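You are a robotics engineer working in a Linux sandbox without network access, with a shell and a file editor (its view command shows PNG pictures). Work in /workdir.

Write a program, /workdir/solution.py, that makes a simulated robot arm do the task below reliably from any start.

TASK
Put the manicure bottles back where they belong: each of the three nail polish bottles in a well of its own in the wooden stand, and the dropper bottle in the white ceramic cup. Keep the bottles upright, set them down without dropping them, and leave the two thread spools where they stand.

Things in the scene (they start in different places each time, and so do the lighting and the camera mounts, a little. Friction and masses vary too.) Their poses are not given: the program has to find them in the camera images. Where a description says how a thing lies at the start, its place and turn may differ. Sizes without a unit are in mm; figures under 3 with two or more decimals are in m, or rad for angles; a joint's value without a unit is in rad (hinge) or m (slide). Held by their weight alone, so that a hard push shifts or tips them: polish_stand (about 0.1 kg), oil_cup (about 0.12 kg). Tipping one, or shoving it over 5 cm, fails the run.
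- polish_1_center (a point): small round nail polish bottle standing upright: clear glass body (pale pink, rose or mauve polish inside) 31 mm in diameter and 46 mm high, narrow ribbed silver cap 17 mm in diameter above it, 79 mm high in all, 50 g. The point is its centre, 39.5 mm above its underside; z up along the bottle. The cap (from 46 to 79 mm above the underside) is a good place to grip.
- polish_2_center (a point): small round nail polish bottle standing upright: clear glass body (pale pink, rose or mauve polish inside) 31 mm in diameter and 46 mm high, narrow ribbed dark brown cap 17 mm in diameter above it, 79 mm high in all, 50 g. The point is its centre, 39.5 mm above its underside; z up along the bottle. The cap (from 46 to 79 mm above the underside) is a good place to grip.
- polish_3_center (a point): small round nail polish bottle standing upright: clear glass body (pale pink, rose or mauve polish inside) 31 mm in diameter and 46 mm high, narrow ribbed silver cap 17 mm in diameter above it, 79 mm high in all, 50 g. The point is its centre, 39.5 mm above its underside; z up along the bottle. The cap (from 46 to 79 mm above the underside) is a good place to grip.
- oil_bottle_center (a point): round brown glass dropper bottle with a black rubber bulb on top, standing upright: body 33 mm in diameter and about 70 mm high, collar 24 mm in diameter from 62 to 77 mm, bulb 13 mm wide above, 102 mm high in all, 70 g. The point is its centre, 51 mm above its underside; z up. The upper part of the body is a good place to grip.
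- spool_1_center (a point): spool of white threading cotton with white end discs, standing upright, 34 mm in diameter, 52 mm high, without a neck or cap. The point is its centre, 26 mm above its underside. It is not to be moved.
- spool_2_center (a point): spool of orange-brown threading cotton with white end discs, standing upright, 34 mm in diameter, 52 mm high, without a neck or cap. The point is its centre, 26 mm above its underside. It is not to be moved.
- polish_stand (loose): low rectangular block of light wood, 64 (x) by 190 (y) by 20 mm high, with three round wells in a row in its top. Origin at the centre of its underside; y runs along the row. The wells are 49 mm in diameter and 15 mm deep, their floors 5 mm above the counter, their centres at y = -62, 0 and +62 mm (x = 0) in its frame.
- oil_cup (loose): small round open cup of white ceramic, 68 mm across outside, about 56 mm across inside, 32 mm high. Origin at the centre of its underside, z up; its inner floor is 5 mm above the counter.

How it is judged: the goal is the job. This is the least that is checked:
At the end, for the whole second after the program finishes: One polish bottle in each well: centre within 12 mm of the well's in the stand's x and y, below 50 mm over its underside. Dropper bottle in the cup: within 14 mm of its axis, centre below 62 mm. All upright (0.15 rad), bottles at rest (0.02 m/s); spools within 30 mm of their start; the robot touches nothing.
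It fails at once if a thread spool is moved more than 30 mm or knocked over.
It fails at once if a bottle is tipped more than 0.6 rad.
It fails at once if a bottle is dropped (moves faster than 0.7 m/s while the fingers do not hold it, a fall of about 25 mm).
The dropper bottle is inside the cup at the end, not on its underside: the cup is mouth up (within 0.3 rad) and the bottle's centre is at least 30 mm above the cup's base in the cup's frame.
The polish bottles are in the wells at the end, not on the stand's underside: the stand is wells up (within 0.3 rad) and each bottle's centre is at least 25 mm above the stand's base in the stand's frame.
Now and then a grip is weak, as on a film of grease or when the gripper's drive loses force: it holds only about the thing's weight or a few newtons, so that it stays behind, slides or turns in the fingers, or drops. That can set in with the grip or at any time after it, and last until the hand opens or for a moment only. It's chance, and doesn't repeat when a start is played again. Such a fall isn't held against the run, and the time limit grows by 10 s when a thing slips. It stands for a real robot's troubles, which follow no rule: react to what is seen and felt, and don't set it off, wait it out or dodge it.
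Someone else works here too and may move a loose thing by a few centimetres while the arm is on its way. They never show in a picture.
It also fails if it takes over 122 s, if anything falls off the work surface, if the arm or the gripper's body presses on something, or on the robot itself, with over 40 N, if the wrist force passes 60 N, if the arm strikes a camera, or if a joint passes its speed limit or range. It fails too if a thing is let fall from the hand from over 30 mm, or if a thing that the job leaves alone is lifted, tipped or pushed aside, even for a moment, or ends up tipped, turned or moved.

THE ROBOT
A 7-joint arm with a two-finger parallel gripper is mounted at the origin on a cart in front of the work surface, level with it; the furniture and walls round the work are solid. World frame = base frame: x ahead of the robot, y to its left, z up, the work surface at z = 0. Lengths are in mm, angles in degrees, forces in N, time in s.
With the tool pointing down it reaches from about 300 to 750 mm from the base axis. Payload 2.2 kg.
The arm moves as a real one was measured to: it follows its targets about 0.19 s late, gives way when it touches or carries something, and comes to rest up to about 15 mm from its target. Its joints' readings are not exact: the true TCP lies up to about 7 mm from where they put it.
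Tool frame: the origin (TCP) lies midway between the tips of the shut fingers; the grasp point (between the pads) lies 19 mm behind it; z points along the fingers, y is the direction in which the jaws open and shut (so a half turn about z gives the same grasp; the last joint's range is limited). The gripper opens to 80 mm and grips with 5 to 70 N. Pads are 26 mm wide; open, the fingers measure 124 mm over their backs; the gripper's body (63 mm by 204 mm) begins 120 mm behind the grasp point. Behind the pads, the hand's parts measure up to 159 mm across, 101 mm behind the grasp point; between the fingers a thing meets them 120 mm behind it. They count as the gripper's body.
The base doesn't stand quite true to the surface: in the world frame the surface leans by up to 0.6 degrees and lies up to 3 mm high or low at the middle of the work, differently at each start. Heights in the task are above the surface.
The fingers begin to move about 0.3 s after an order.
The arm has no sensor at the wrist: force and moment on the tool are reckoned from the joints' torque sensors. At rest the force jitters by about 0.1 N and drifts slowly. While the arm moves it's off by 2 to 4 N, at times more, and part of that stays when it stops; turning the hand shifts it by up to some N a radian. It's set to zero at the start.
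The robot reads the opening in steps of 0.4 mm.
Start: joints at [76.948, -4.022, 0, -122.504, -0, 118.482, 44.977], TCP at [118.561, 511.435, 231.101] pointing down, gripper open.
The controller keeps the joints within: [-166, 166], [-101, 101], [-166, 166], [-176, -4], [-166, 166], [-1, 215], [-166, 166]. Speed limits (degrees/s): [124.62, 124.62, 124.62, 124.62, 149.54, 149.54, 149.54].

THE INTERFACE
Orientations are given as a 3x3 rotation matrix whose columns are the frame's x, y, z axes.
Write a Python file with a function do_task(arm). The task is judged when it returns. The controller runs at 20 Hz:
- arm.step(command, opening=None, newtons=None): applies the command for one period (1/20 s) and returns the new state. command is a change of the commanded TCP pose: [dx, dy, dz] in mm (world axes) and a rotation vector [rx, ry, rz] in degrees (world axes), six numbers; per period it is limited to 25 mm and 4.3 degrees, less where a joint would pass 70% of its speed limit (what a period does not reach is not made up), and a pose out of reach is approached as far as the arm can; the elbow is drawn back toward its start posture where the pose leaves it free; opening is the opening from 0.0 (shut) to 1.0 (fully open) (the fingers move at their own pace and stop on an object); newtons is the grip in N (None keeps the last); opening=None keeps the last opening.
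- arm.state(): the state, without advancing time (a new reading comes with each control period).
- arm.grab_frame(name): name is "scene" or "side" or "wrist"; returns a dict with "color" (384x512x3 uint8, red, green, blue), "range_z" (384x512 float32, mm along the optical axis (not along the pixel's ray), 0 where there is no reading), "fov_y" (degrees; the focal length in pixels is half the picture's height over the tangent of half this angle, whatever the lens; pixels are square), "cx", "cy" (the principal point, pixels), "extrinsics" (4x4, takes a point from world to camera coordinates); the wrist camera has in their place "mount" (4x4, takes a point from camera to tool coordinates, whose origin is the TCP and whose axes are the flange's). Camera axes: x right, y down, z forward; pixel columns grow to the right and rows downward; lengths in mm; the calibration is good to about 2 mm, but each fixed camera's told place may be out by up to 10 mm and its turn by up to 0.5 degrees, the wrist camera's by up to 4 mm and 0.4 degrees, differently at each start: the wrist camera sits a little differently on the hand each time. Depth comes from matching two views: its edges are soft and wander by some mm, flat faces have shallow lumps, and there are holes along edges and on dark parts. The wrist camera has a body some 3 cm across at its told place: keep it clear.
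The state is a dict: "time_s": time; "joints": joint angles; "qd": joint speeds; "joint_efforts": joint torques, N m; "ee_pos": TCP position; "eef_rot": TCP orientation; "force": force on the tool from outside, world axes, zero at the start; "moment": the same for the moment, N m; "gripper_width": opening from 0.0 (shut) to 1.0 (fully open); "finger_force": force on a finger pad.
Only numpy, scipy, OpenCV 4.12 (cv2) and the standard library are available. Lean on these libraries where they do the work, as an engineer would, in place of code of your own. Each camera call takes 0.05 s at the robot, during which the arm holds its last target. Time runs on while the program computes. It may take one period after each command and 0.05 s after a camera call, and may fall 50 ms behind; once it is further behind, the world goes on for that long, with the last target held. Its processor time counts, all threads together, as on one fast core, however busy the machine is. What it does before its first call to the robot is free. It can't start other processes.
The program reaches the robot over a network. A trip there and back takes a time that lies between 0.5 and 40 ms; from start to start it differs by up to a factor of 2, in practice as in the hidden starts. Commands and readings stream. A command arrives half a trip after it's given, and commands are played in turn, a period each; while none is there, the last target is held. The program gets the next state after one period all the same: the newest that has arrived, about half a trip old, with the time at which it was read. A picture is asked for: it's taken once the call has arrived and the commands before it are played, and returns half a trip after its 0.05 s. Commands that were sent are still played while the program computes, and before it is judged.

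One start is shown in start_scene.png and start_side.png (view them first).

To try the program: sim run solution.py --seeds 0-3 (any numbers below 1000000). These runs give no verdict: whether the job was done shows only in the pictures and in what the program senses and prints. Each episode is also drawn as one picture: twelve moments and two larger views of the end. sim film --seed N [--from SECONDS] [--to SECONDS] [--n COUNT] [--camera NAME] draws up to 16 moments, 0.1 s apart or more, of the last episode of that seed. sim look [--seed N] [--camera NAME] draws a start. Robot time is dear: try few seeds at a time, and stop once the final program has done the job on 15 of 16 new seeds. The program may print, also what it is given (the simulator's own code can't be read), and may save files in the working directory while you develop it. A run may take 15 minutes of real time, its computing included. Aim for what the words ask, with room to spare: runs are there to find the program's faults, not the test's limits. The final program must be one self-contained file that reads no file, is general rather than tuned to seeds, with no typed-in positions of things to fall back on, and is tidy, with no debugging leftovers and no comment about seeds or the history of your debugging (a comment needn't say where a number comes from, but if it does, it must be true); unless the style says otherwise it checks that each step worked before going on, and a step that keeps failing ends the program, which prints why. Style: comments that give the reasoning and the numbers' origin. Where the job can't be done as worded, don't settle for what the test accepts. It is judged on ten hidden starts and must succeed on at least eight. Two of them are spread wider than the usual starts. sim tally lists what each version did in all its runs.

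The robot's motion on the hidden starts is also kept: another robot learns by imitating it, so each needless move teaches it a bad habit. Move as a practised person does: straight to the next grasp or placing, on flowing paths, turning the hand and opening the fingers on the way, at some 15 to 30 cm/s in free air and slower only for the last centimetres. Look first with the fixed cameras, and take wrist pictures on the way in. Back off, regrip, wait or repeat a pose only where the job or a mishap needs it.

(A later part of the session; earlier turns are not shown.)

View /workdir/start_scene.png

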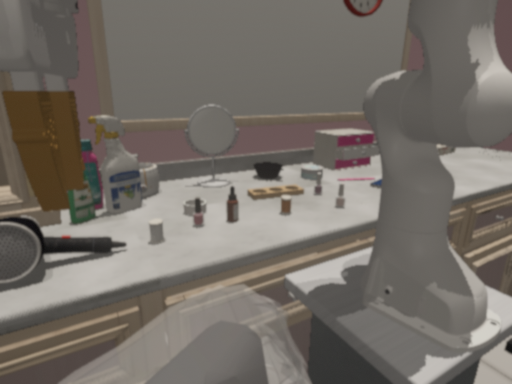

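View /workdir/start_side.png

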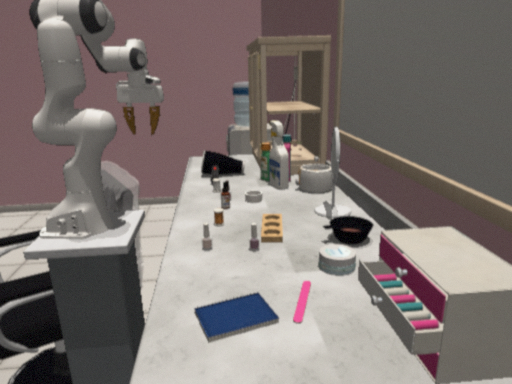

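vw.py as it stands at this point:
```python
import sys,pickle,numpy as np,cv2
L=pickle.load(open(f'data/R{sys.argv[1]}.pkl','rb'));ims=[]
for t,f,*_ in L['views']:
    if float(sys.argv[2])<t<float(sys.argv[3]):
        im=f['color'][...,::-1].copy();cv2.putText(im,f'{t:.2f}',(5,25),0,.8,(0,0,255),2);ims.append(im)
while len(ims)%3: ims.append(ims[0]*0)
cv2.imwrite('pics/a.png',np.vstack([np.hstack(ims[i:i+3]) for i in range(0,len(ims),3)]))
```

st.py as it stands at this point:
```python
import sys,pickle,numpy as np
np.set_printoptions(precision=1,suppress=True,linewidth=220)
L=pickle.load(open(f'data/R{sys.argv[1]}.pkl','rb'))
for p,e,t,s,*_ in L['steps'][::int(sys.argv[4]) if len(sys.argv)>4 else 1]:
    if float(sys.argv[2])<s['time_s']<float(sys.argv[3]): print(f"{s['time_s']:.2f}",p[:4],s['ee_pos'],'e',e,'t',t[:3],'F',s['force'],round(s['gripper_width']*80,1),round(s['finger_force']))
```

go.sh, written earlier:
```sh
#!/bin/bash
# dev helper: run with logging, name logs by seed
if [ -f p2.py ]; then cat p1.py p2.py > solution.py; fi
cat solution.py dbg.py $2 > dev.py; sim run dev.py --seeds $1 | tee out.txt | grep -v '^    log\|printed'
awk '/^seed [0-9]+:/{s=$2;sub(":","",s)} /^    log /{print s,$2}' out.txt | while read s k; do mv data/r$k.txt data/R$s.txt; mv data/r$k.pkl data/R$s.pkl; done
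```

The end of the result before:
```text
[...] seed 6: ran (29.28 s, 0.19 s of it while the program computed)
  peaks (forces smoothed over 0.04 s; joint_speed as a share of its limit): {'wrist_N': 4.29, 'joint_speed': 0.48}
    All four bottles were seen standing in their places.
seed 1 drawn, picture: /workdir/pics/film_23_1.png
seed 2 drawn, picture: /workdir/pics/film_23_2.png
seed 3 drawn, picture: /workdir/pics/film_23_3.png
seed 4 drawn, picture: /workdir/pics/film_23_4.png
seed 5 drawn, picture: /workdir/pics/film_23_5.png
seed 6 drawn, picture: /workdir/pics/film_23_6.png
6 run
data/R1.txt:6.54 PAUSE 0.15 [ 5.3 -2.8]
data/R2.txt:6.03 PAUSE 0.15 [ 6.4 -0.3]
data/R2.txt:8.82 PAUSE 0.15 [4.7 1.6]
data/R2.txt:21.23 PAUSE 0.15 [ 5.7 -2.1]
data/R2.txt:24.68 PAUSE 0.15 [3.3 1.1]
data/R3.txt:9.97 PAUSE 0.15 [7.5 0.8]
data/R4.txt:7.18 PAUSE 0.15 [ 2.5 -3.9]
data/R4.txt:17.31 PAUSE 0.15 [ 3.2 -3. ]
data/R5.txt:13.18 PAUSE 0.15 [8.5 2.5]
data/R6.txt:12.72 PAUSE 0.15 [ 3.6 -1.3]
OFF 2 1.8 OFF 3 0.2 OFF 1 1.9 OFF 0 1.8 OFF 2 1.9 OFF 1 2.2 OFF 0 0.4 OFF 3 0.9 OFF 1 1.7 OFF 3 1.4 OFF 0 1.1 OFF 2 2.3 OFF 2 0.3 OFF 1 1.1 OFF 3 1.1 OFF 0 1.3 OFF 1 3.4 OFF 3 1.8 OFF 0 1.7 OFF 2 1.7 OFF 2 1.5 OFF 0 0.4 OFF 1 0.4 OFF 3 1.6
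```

```bash
cd /workdir; cat > inj.py <<'E'

class _Inj:
    """opens the fingers for a moment, a set time after the n-th grip"""
    PLAN={1:0.0,3:1.3,5:1.2}
    def __init__(s,arm): s.a=arm;s.n=0;s.t0=None;s.g=False
    def state(s): return s.a.state()
    def grab_frame(s,n): return s.a.grab_frame(n)
    def step(s,c,opening=None,newtons=None):
        st=s.a.state()
        if opening>0: s.g=False
        elif not s.g and st['finger_force']>12: s.g=True;s.n+=1;s.t0=st['time_s'];s.w=st['gripper_width']
        if s.g and s.n in s.PLAN and 0<=st['time_s']-s.t0-s.PLAN[s.n]<.35: opening=s.w+.07
        return s.a.step(c,opening=opening,newtons=newtons)
_d2=do_task
def do_task(arm): _d2(_Inj(arm))
E
./go.sh 7-8 inj.py
```

```text
seed 7: ran (43.64 s, 0.33 s of it while the program computed)
  peaks (forces smoothed over 0.04 s; joint_speed as a share of its limit): {'wrist_N': 5.39, 'joint_speed': 0.51}
    3.9 s: the polish bottle slipped
    16.9 s: the dropper bottle slipped
    32.5 s: the polish bottle is not seen in the hand
    Stopped: a bottle or its holder cannot be found.
seed 8: ran (48.38 s, 0.28 s of it while the program computed)
  peaks (forces smoothed over 0.04 s; joint_speed as a share of its limit): {'wrist_N': 10.35, 'joint_speed': 0.49}
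    5.5 s: the dropper bottle slipped
    17.8 s: the polish bottle slipped
    30.3 s: the polish bottle is not seen in the hand
    Stopped: a bottle or its holder cannot be found.
seed 7 drawn, picture: /workdir/pics/film_25_7.png
seed 8 drawn, picture: /workdir/pics/film_25_8.png
2 run
```

```bash
cd /workdir; python3 vw.py 8 17 34; cut -c1-170 data/R8.txt | sed -n 1,60p; sim tally
```

View /workdir/pics/film_25_7.png

View /workdir/pics/film_25_8.png

```text
stock [('po', ([ 429., -337.])), ('po', ([460., -76.])), ('sp', ([ 466., -216.])), ('sp', ([507., 256.])), ('dr', ([545.,  69.])), ('po', ([413., 179.]))] [ 614. -258.   
2.76 tcp [446.3 165.  175.3] [('sp', ([508.8, 259.1]), -0.3), ('po', ([418.3, 180.2]), -0.2), ('dr', ([550.2,  72.6]), -0.3)]
3.4 tcp [542.5  74.3 144.6] [('dr', ([549.8,  72.4]), -0.2), ('po', ([417.6, 179.7]), -0.0), ('sp', ([507.9, 259.9]), -0.1)]
5.0 PICKED [-0.4  3.5 37.4] 29.1 25.0 [56.9  0. ]
7.69 tcp [554.9  76.   77.4] [('sp', ([507.4, 260.1]), -0.2)]
7.99 PAUSE 0.3 [-3.4 -2.8]
8.14 tcp [550.1  75.1  69.8] [('dr', ([553. ,  66.7]), 0.3)]
8.29 PAUSE 0.15 [ 8.8 -0.2]
9.69 PICKED [-0.3  1.1 37. ] 29.1 25.0 [56.9  0. ]
10.68 tcp [559.7  77.8 106.8] holder 3 True [617.4 180.2] Hold(foot=([-0.7,  0. , 35.8]), lean=np.float64(-0.7036239491537577))
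11.07 tcp [588.  139.9 128.8] holder 3 True [617.9 180.2] Hold(foot=([-0.5,  0. , 35.8]), lean=np.float64(-0.6631782304346207))
11.36 tcp [610.9 178.1  97. ] holder 3 True [617.6 180.9] Hold(foot=([-0.7,  0. , 36. ]), lean=np.float64(-0.7612457316288873))
12.46 PLACED [ 1.5  1.  40. ] [56.9  0.8]
13.46 tcp [615.8 181.4 124. ] holder 3 True [617.5 181.3] None
OFF 3 2.3
13.85 tcp [568.  183.1 139.8] [('sp', ([507.3, 259. ]), -0.4)]
14.25 tcp [467.1 181.4 136.9] [('sp', ([506.6, 259. ]), -0.2)]
14.54 tcp [419.4 177.1 113.7] [('po', ([418. , 181.1]), -0.1), ('sp', ([509., 260.]), -0.2)]
16.04 PICKED [ 0.4  0.6 53.1] 14.0 25.0 [56.9  0. ]
19.23 tcp [552.8 -80.3 126.1] [('sp', ([ 467.9, -216.5]), -0.3)]
20.43 tcp [496.3 -42.5 203.6] holder 0 True [ 619.7 -319. ] None
20.43 tcp [496.3 -42.5 203.6] holder 3 False [617.5 181.3] None
20.43 tcp [496.3 -42.5 203.6] [('po', ([458.8, -75.9]), -0.2)]
21.07 tcp [506.4 -43.3 173.6] [('po', ([528.5, -42.1]), -0.2), ('po', ([457.8, -74.9]), -0.3)]
21.41 tcp [523.2 -44.1 115.6] [('po', ([528.2, -41.1]), -0.1), ('po', ([458.2, -74. ]), -0.3)]
22.71 PICKED [-0.2 -0.5 53.5] 14.0 25.0 [36.7 -0. ]
23.79 tcp [543.7 -75.7 125.5] holder 2 True [ 610.3 -194. ] Hold(foot=([ 1.1,  0. , 54.1]), lean=np.float64(0.03897251205872846))
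24.19 tcp [ 583.2 -155.   130.5] holder 2 True [ 610.7 -195.8] Hold(foot=([ 1.1,  0. , 54. ]), lean=np.float64(0.05537125738517244))
24.48 tcp [ 605.6 -191.6  109.5] holder 2 True [ 608.8 -193.2] Hold(foot=([ 1.2,  0. , 54.1]), lean=np.float64(0.21020588040107274))
25.53 PLACED [ 0.6 -1.4 57.9] [26.7 -0.2]
26.28 tcp [ 608.7 -190.7   95.7] holder 2 True [ 609.2 -193.3] None
OFF 2 1.2
26.62 tcp [ 582.  -168.6  125.1] [('po', ([457.2, -74.7]), -0.2), ('sp', ([ 466.5, -216.7]), -0.3)]
27.07 tcp [ 496.1 -100.   130.9] []
27.37 tcp [454.9 -76.6 112.1] [('po', ([457.9, -74.6]), -0.1), ('sp', ([ 467.5, -216.8]), -0.2)]
28.67 PICKED [ 0.5  0.3 52.9] 14.4 25.0 [26.7 -0. ]
31.64 tcp [ 576.7 -210.6  160.9] [('po', ([ 429.5, -337.8]), 0.3), ('sp', ([ 460.6, -216. ]), -0.2)]
32.73 tcp [ 521.2 -170.8  203.3] holder 0 True [ 618.9 -320.7] None
32.73 tcp [ 521.2 -170.8  203.3] holder 3 False [617.5 181.3] None
32.73 tcp [ 521.2 -170.8  203.3] [('po', ([ 429.5, -338.4]), 0.1), ('sp', ([ 461.1, -217.4]), -0.2)]
33.58 tcp [ 491.7 -230.3  180.4] [('po', ([ 428.8, -338.7]), -0.2), ('sp', ([ 460.7, -216.3]), -0.2)]
33.98 tcp [ 450.6 -300.1  152.4] [('sp', ([ 458.9, -218.3]), -0.3), ('po', ([ 426.9, -340.8]), -0.1)]
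34.27 tcp [ 426.4 -337.4  119.3] [('po', ([ 429. , -337.9]), -0.1), ('sp', ([ 461.4, -215.2]), -0.4)]
35.57 PICKED [ 0.4  0.1 53.3] 14.4 25.0 [-23.8  -0. ]
37.06 tcp [ 475.6 -328.   193.4] holder 0 True [ 618.  -321.4] Hold(foot=([-0.5,  0. , 53.9]), lean=np.float64(0.10828274588980073))
37.45 tcp [ 562.3 -322.5  183.6] holder 0 True [ 618.5 -320.8] Hold(foot=([-0.5,  0. , 53.7]), lean=np.float64(0.3185997077905767))
38.1 tcp [ 621.1 -323.2  109.3] holder 0 True [ 618.1 -318.3] Hold(foot=([-0.6,  0. , 53.8]), lean=np.float64(0.19098596669115622))
39.15 PLACED [ 0.6  1.  59.2] [-23.8  -0.2]
stock [('sp', ([ 461., -215.])), ('sp', ([509., 260.]))] [ 613.2 -256.5    4.6] [617.5 181.3]
41.52 tcp [ 388.9 -330.6  202.8] holder 0 True [ 617.1 -322.2] None
41.52 tcp [ 388.9 -330.6  202.8] holder 3 False [617.5 181.3] None
41.52 tcp [ 388.9 -330.6  202.8] [('sp', ([ 460.2, -217.9]), -0.3)]
43.32 tcp [ 494.5 -116.   202.9] holder 0 True [ 618.9 -320.1] None
43.32 tcp [ 494.5 -116.   202.9] holder 3 False [617.5 181.3] None
43.32 tcp [ 494.5 -116.   202.9] [('sp', ([ 460.9, -217.4]), -0.4)]
45.11 tcp [496.8 134.9 202.3] holder 0 False [ 618.9 -320.1] None
45.11 tcp [496.8 134.9 202.3] holder 3 True [617.5 176.2] None
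45.11 tcp [496.8 134.9 202.3] [('sp', ([508.3, 256.5]), -0.3)]
46.95 tcp [385.2 359.2 201.8] holder 0 False [ 618.9 -320.1] None
46.95 tcp [385.2 359.2 201.8] holder 3 False [617.5 176.2] None
version 1, probe.py: 8 runs, on seeds 0-7; peak wrist force 0 N, highest fall 0 mm, largest shift of a thing to be left alone 0 mm
version 2, probe2.py: 1 runs, on seeds 0; peak wrist force 2 N, highest fall 0 mm, largest shift of a thing to be left alone 0 mm
version 3, dev.py: 2 runs, on seeds 0-1; peak wrist force 7 N, highest fall 0 mm, largest shift of a thing to be left alone 0 mm
version 4, dev.py: 4 runs, on seeds 0-3; peak wrist force 17 N, highest fall 0 mm, largest shift of a thing to be left alone 0 mm
version 5, dev.py: 2 runs, on seeds 0-1; peak wrist force 8 N, highest fall 0 mm, largest shift of a thing to be left alone 0 mm
version 6, dev.py: 6 runs, on seeds 1-6; peak wrist force 7 N, highest fall 0 mm, largest shift of a thing to be left alone 0 mm
version 7, dev.py: 2 runs, on seeds 7-8; peak wrist force 10 N, highest fall 81 mm, largest shift of a thing to be left alone 6 mm
The program as it stands hasn't run.
```

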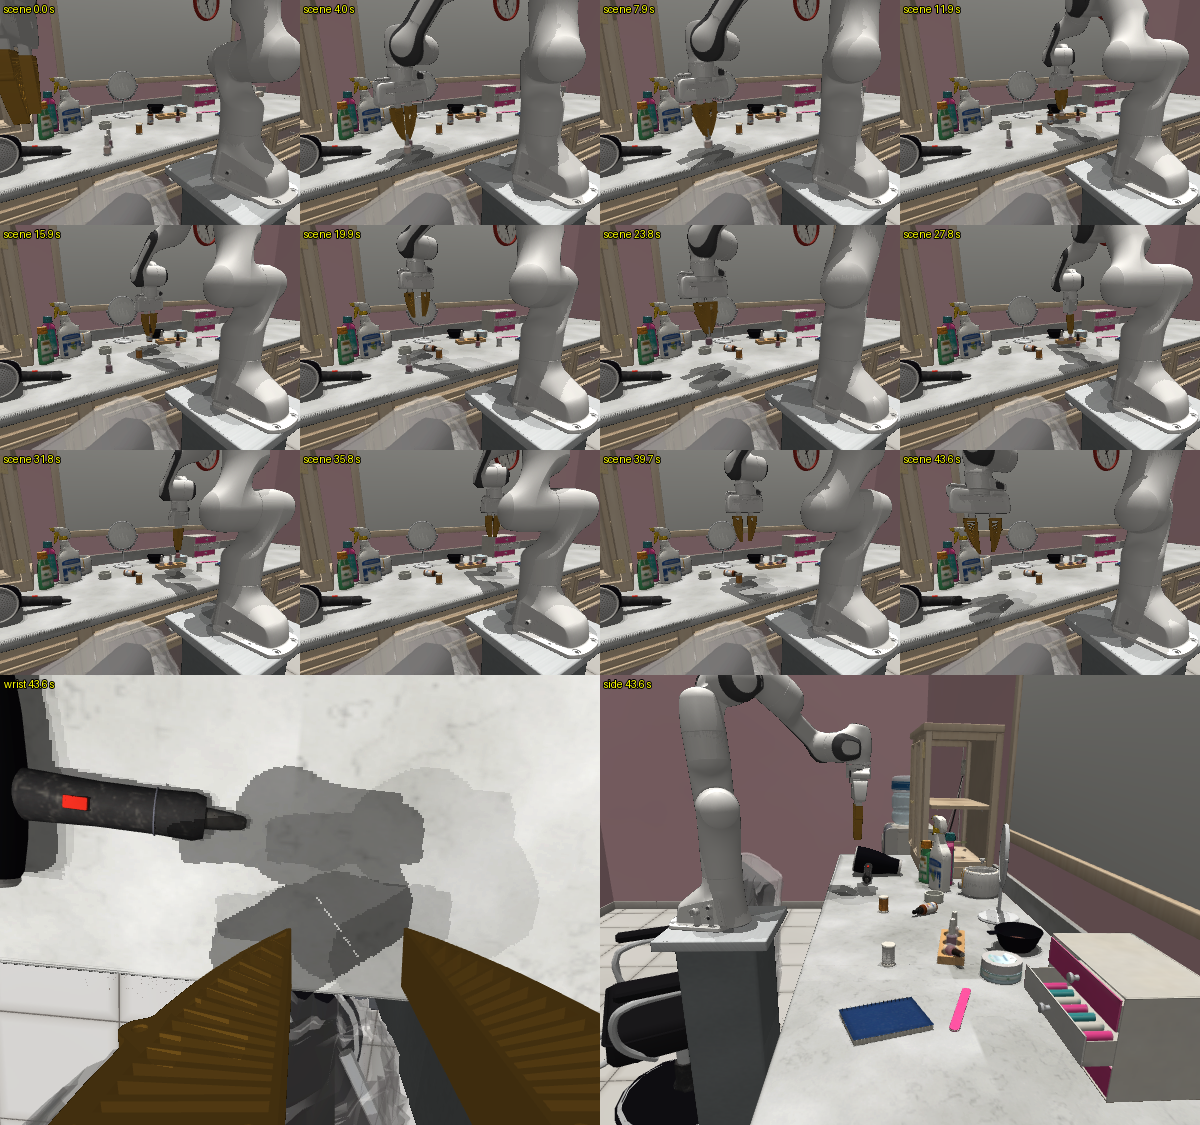

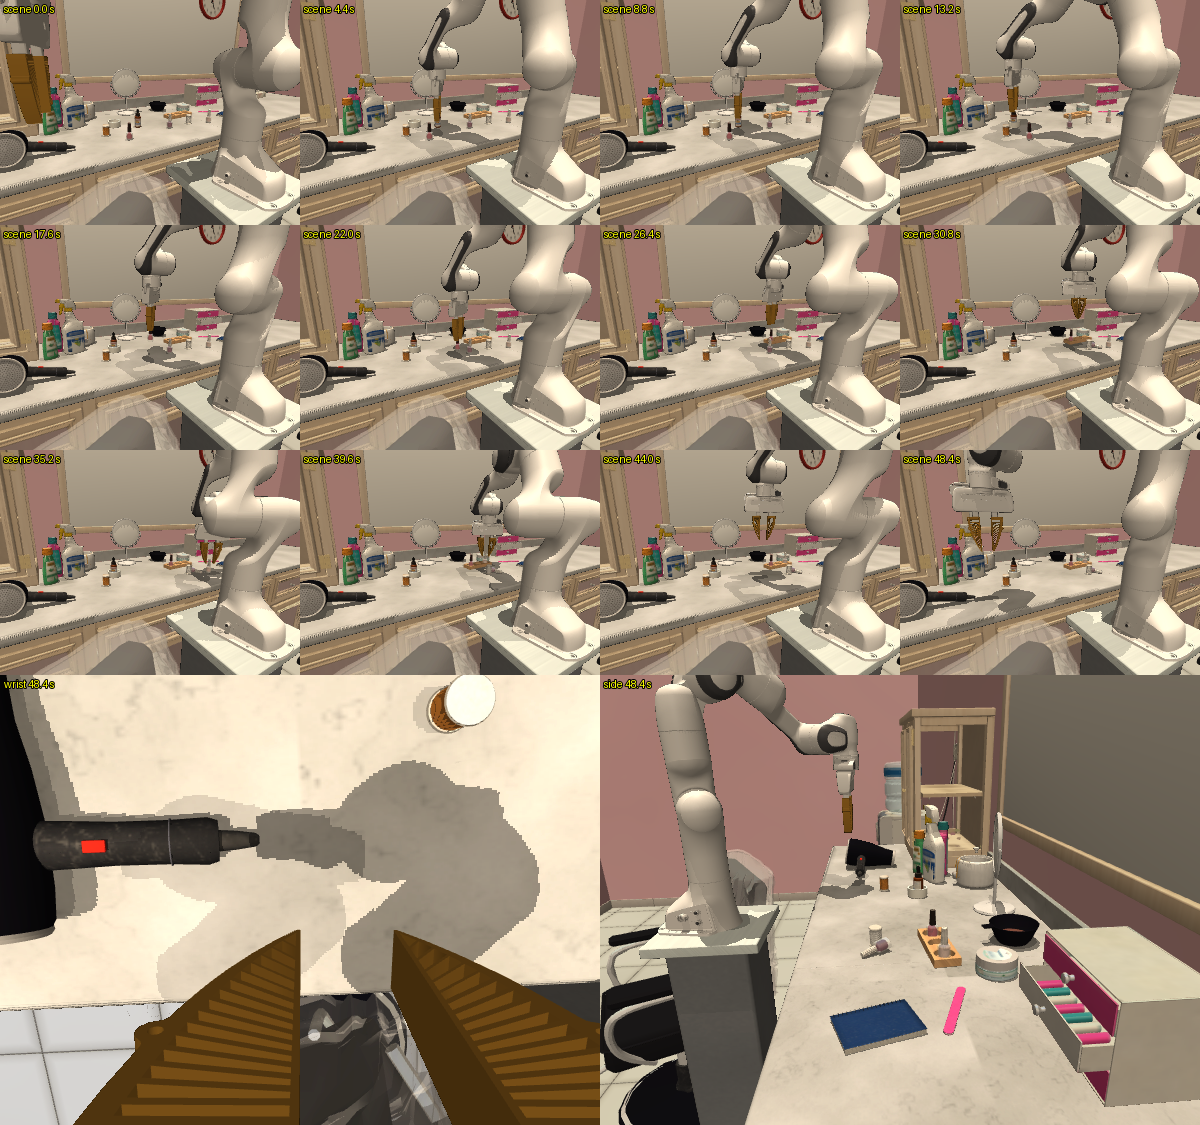

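```bash
cd /workdir; python3 st.py 8 4.9 9.2 3 | cut -c1-200; cat > an.py <<'E'
import sys,pickle,numpy as np
np.set_printoptions(precision=1,suppress=True,linewidth=220)
rows=[]
for sd in sys.argv[1:]:
    S=pickle.load(open(f'data/R{sd}.pkl','rb'))['steps'];P=np.array([s[3]['ee_pos'] for s in S]);R=np.array([s[0] for s in S]);F=np.array([s[3]['finger_force']>10 for s in S])
    for k in np.flatnonzero(F[1:]!=F[:-1]):
        g=R[k];r=[F[k]]
        for h in(60,45,30,16,5):
            i=k
            while P[i,2]<g[2]+h and i>0:i-=1
            r.append(np.linalg.norm(P[i,:2]-g[:2]))
        r.append(np.linalg.norm(P[k,:2]-g[:2]))
        for h in(15,28,45):
            i=k
            while i<len(P)-1 and P[i,2]<g[2]+h:i+=1
            r.append(np.linalg.norm(P[i,:2]-g[:2]))
        rows.append(r)
rows=np.array(rows);print('down 60 45 30 16 5 0 | up 15 28 45')
for m in(0,1):print(['pick','place'][m],rows[rows[:,0]==m,1:].mean(0),rows[rows[:,0]==m,1:].max(0))
E
python3 an.py 1 2 3 4 5 6
```

```text
5.05 [549.8  72.4  41.4  56.9] [549.4  75.9  40.3] e [ 0.4 -3.5  0.3 -0.6 -0.2  0.1] t [ 0.6  0.3 -1.2] F [-2.4  2.   4.6] 29.1 25
5.20 [549.8  72.4  48.4  56.9] [549.6  75.4  40.4] e [ 0.3 -3.4  0.7 -0.8 -0.2  0.1] t [ 0.6 -1.6 -0.7] F [-1.4  3.3  3.4] 29.1 25
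5.35 [549.8  72.4  62.3  56.9] [549.8  73.4  40.6] e [ 0.1 -1.9  3.6 -0.4 -0.2 -0.4] t [ 0.5 -2.5  0.7] F [-1.4  2.1 -0.9] 29.5 18
5.50 [549.8  72.4  75.4  56.9] [552.4  72.   46.3] e [-0.5 -0.2  7.7 -0.1 -0.1 -0.5] t [ 0.4 -2.3  3.1] F [-1.1  3.2 -2.1] 34.5 0
5.65 [549.8  72.4  75.4  56.9] [553.9  73.2  63.8] e [-0.5 -0.2  7.7 -0.1 -0.1 -0.5] t [ 0.4 -2.3  3.1] F [-1.3  2.2 -0.8] 34.9 0
5.90 [550.1  72.8  75.4  56.9] [555.1  73.6  78.5] e [-5.4 -1.3 -2.6 -0.3  1.  -0.1] t [-0.7 -2.3  2.3] F [-1.4  1.9 -1.2] 23.0 0
6.05 [551.   74.3  75.2  56.9] [555.   73.6  78.8] e [-5.1 -1.1 -3.4 -0.3  1.  -0.1] t [-3.3 -2.4  0.1] F [-0.6  0.4  3.3] 9.7 26
6.20 [551.9  75.7  75.1  56.9] [555.   73.2  78.7] e [-4.6 -0.  -3.4 -0.1  0.8 -0.1] t [-5.  -2.  -1.7] F [0.2 0.8 4.6] 9.7 26
6.35 [552.8  77.1  74.9  56.9] [554.9  73.5  78.7] e [-3.8  1.3 -3.5  0.2  0.5 -0. ] t [-5.9 -1.1 -3.1] F [0.4 0.7 5.4] 9.7 26
6.50 [553.1  77.5  74.9  56.9] [554.9  73.6  78.7] e [-2.8  2.4 -3.7  0.5  0.1  0. ] t [-6.2  0.2 -4.3] F [ 0.5 -0.   5.6] 9.7 26
6.65 [553.1  77.5  74.9  56.9] [555.5  73.8  78.7] e [-2.5  3.4 -3.8  0.7 -0.1  0.1] t [-6.   1.8 -5.3] F [-0.7 -0.7  6.1] 9.7 26
6.80 [553.1  77.5  74.9  56.9] [555.8  74.1  78.7] e [-2.5  3.4 -3.8  0.7 -0.1  0.1] t [-6.   1.8 -5.3] F [-1.1 -1.2  7.1] 9.7 21
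6.95 [553.1  77.5  74.9  56.9] [554.8  75.6  78. ] e [-2.5  3.4 -3.8  0.7 -0.1  0.1] t [-6.   1.8 -5.3] F [-1.4  0.6  7.2] 21.2 4
7.10 [553.1  77.5  74.9  56.9] [554.5  78.4  78.3] e [-2.5  3.4 -3.8  0.7 -0.1  0.1] t [-6.   1.8 -5.3] F [-1.5  1.8  6.7] 36.0 5
7.25 [553.1  77.5  74.9  56.9] [554.2  79.3  78.1] e [-1.2 -1.6 -3.3  0.4 -0.2 -0.2] t [-5.5  1.  -5.6] F [-0.8  0.9  4.9] 50.7 4
7.40 [552.5  76.6  74.4  56.9] [554.4  78.   77.8] e [-1.1 -1.2 -3.1  0.3 -0.2 -0.2] t [-4.7 -0.1 -6. ] F [-1.5  1.   5.6] 54.7 4
7.55 [551.6  75.2  71.   56.9] [555.   75.8  77.5] e [-2.1  0.9 -2.9  0.1  0.   0.1] t [-4.5  0.1 -6.1] F [-1.1  2.1  6.6] 55.0 4
7.79 [550.8  73.9  65.2  56.9] [554.6  77.4  77.3] e [-2.8 -1.4 -5.9 -0.5  0.4  0.1] t [-4.8 -0.1 -7.2] F [-1.   1.9  8.8] 55.0 4
7.94 [550.8  73.9  65.2  56.9] [554.4  77.1  76.8] e [-3.3 -3.1 -9.1 -0.8  0.6 -0. ] t [-5.4 -1.5 -9.8] F [-0.4  1.6 10.6] 57.2 5
8.19 [551.9  71.9  64.9  56.9] [543.8  74.   59.3] e [ 4.1 -0.4  0.5 -0.4 -0.6 -0.2] t [ -4.5  -2.1 -10.7] F [-1.   1.3  0.3] 63.0 0
8.34 [553.3  69.1  63.6  56.9] [542.6  73.8  50.9] e [ 9.7 -0.6 13.3 -0.1 -1.5 -0.2] t [ 1.1 -1.8 -2.9] F [-1.4  2.6 -1.3] 63.0 0
8.49 [553.   67.3  56.8  56.9] [551.5  71.7  57.5] e [ 4.  -1.4  9.9 -0.1 -0.6 -0.1] t [ 4.1 -2.   4.1] F [-2.3  3.6 -0.8] 63.0 0
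8.64 [553.   66.8  48.2  56.9] [556.3  68.   61.5] e [-2.9 -0.4 -0.2 -0.2  0.4  0.1] t [ 2.5 -1.9  4.6] F [-2.6  2.2 -0.4] 63.0 0
8.79 [553.   66.8  42.6  56.9] [554.4  67.2  57.6] e [-2.3  0.4 -4.9 -0.2  0.4 -0. ] t [ 0.5 -1.3  1.6] F [-1.1  2.3  1.3] 63.0 0
8.94 [553.   66.7  40.   56.9] [550.9  68.3  48.9] e [ 1.3 -1.2 -4.6 -0.2 -0.3 -0.2] t [ 0.4 -1.4 -1.5] F [-0.8  3.2  1.1] 63.0 0
9.09 [553.   66.7  39.8  56.9] [551.5  67.7  41.2] e [ 2.  -1.3 -1.  -0.1 -0.5 -0.2] t [ 1.4 -1.8 -2.3] F [-0.2  2.2  1. ] 63.0 0
down 60 45 30 16 5 0 | up 15 28 45
pick [9.6 5.2 4.8 3.4 2.7 1.1 4.1 4.4 9.5] [56.2 14.6 12.2  5.7  5.3  1.8  6.7 12.9 74.7]
place [9.7 5.5 4.  2.7 1.8 1.1 3.6 5.8 6.2] [22.  12.1  8.3  4.7  3.7  2.4  5.3 14.3 14.3]
```

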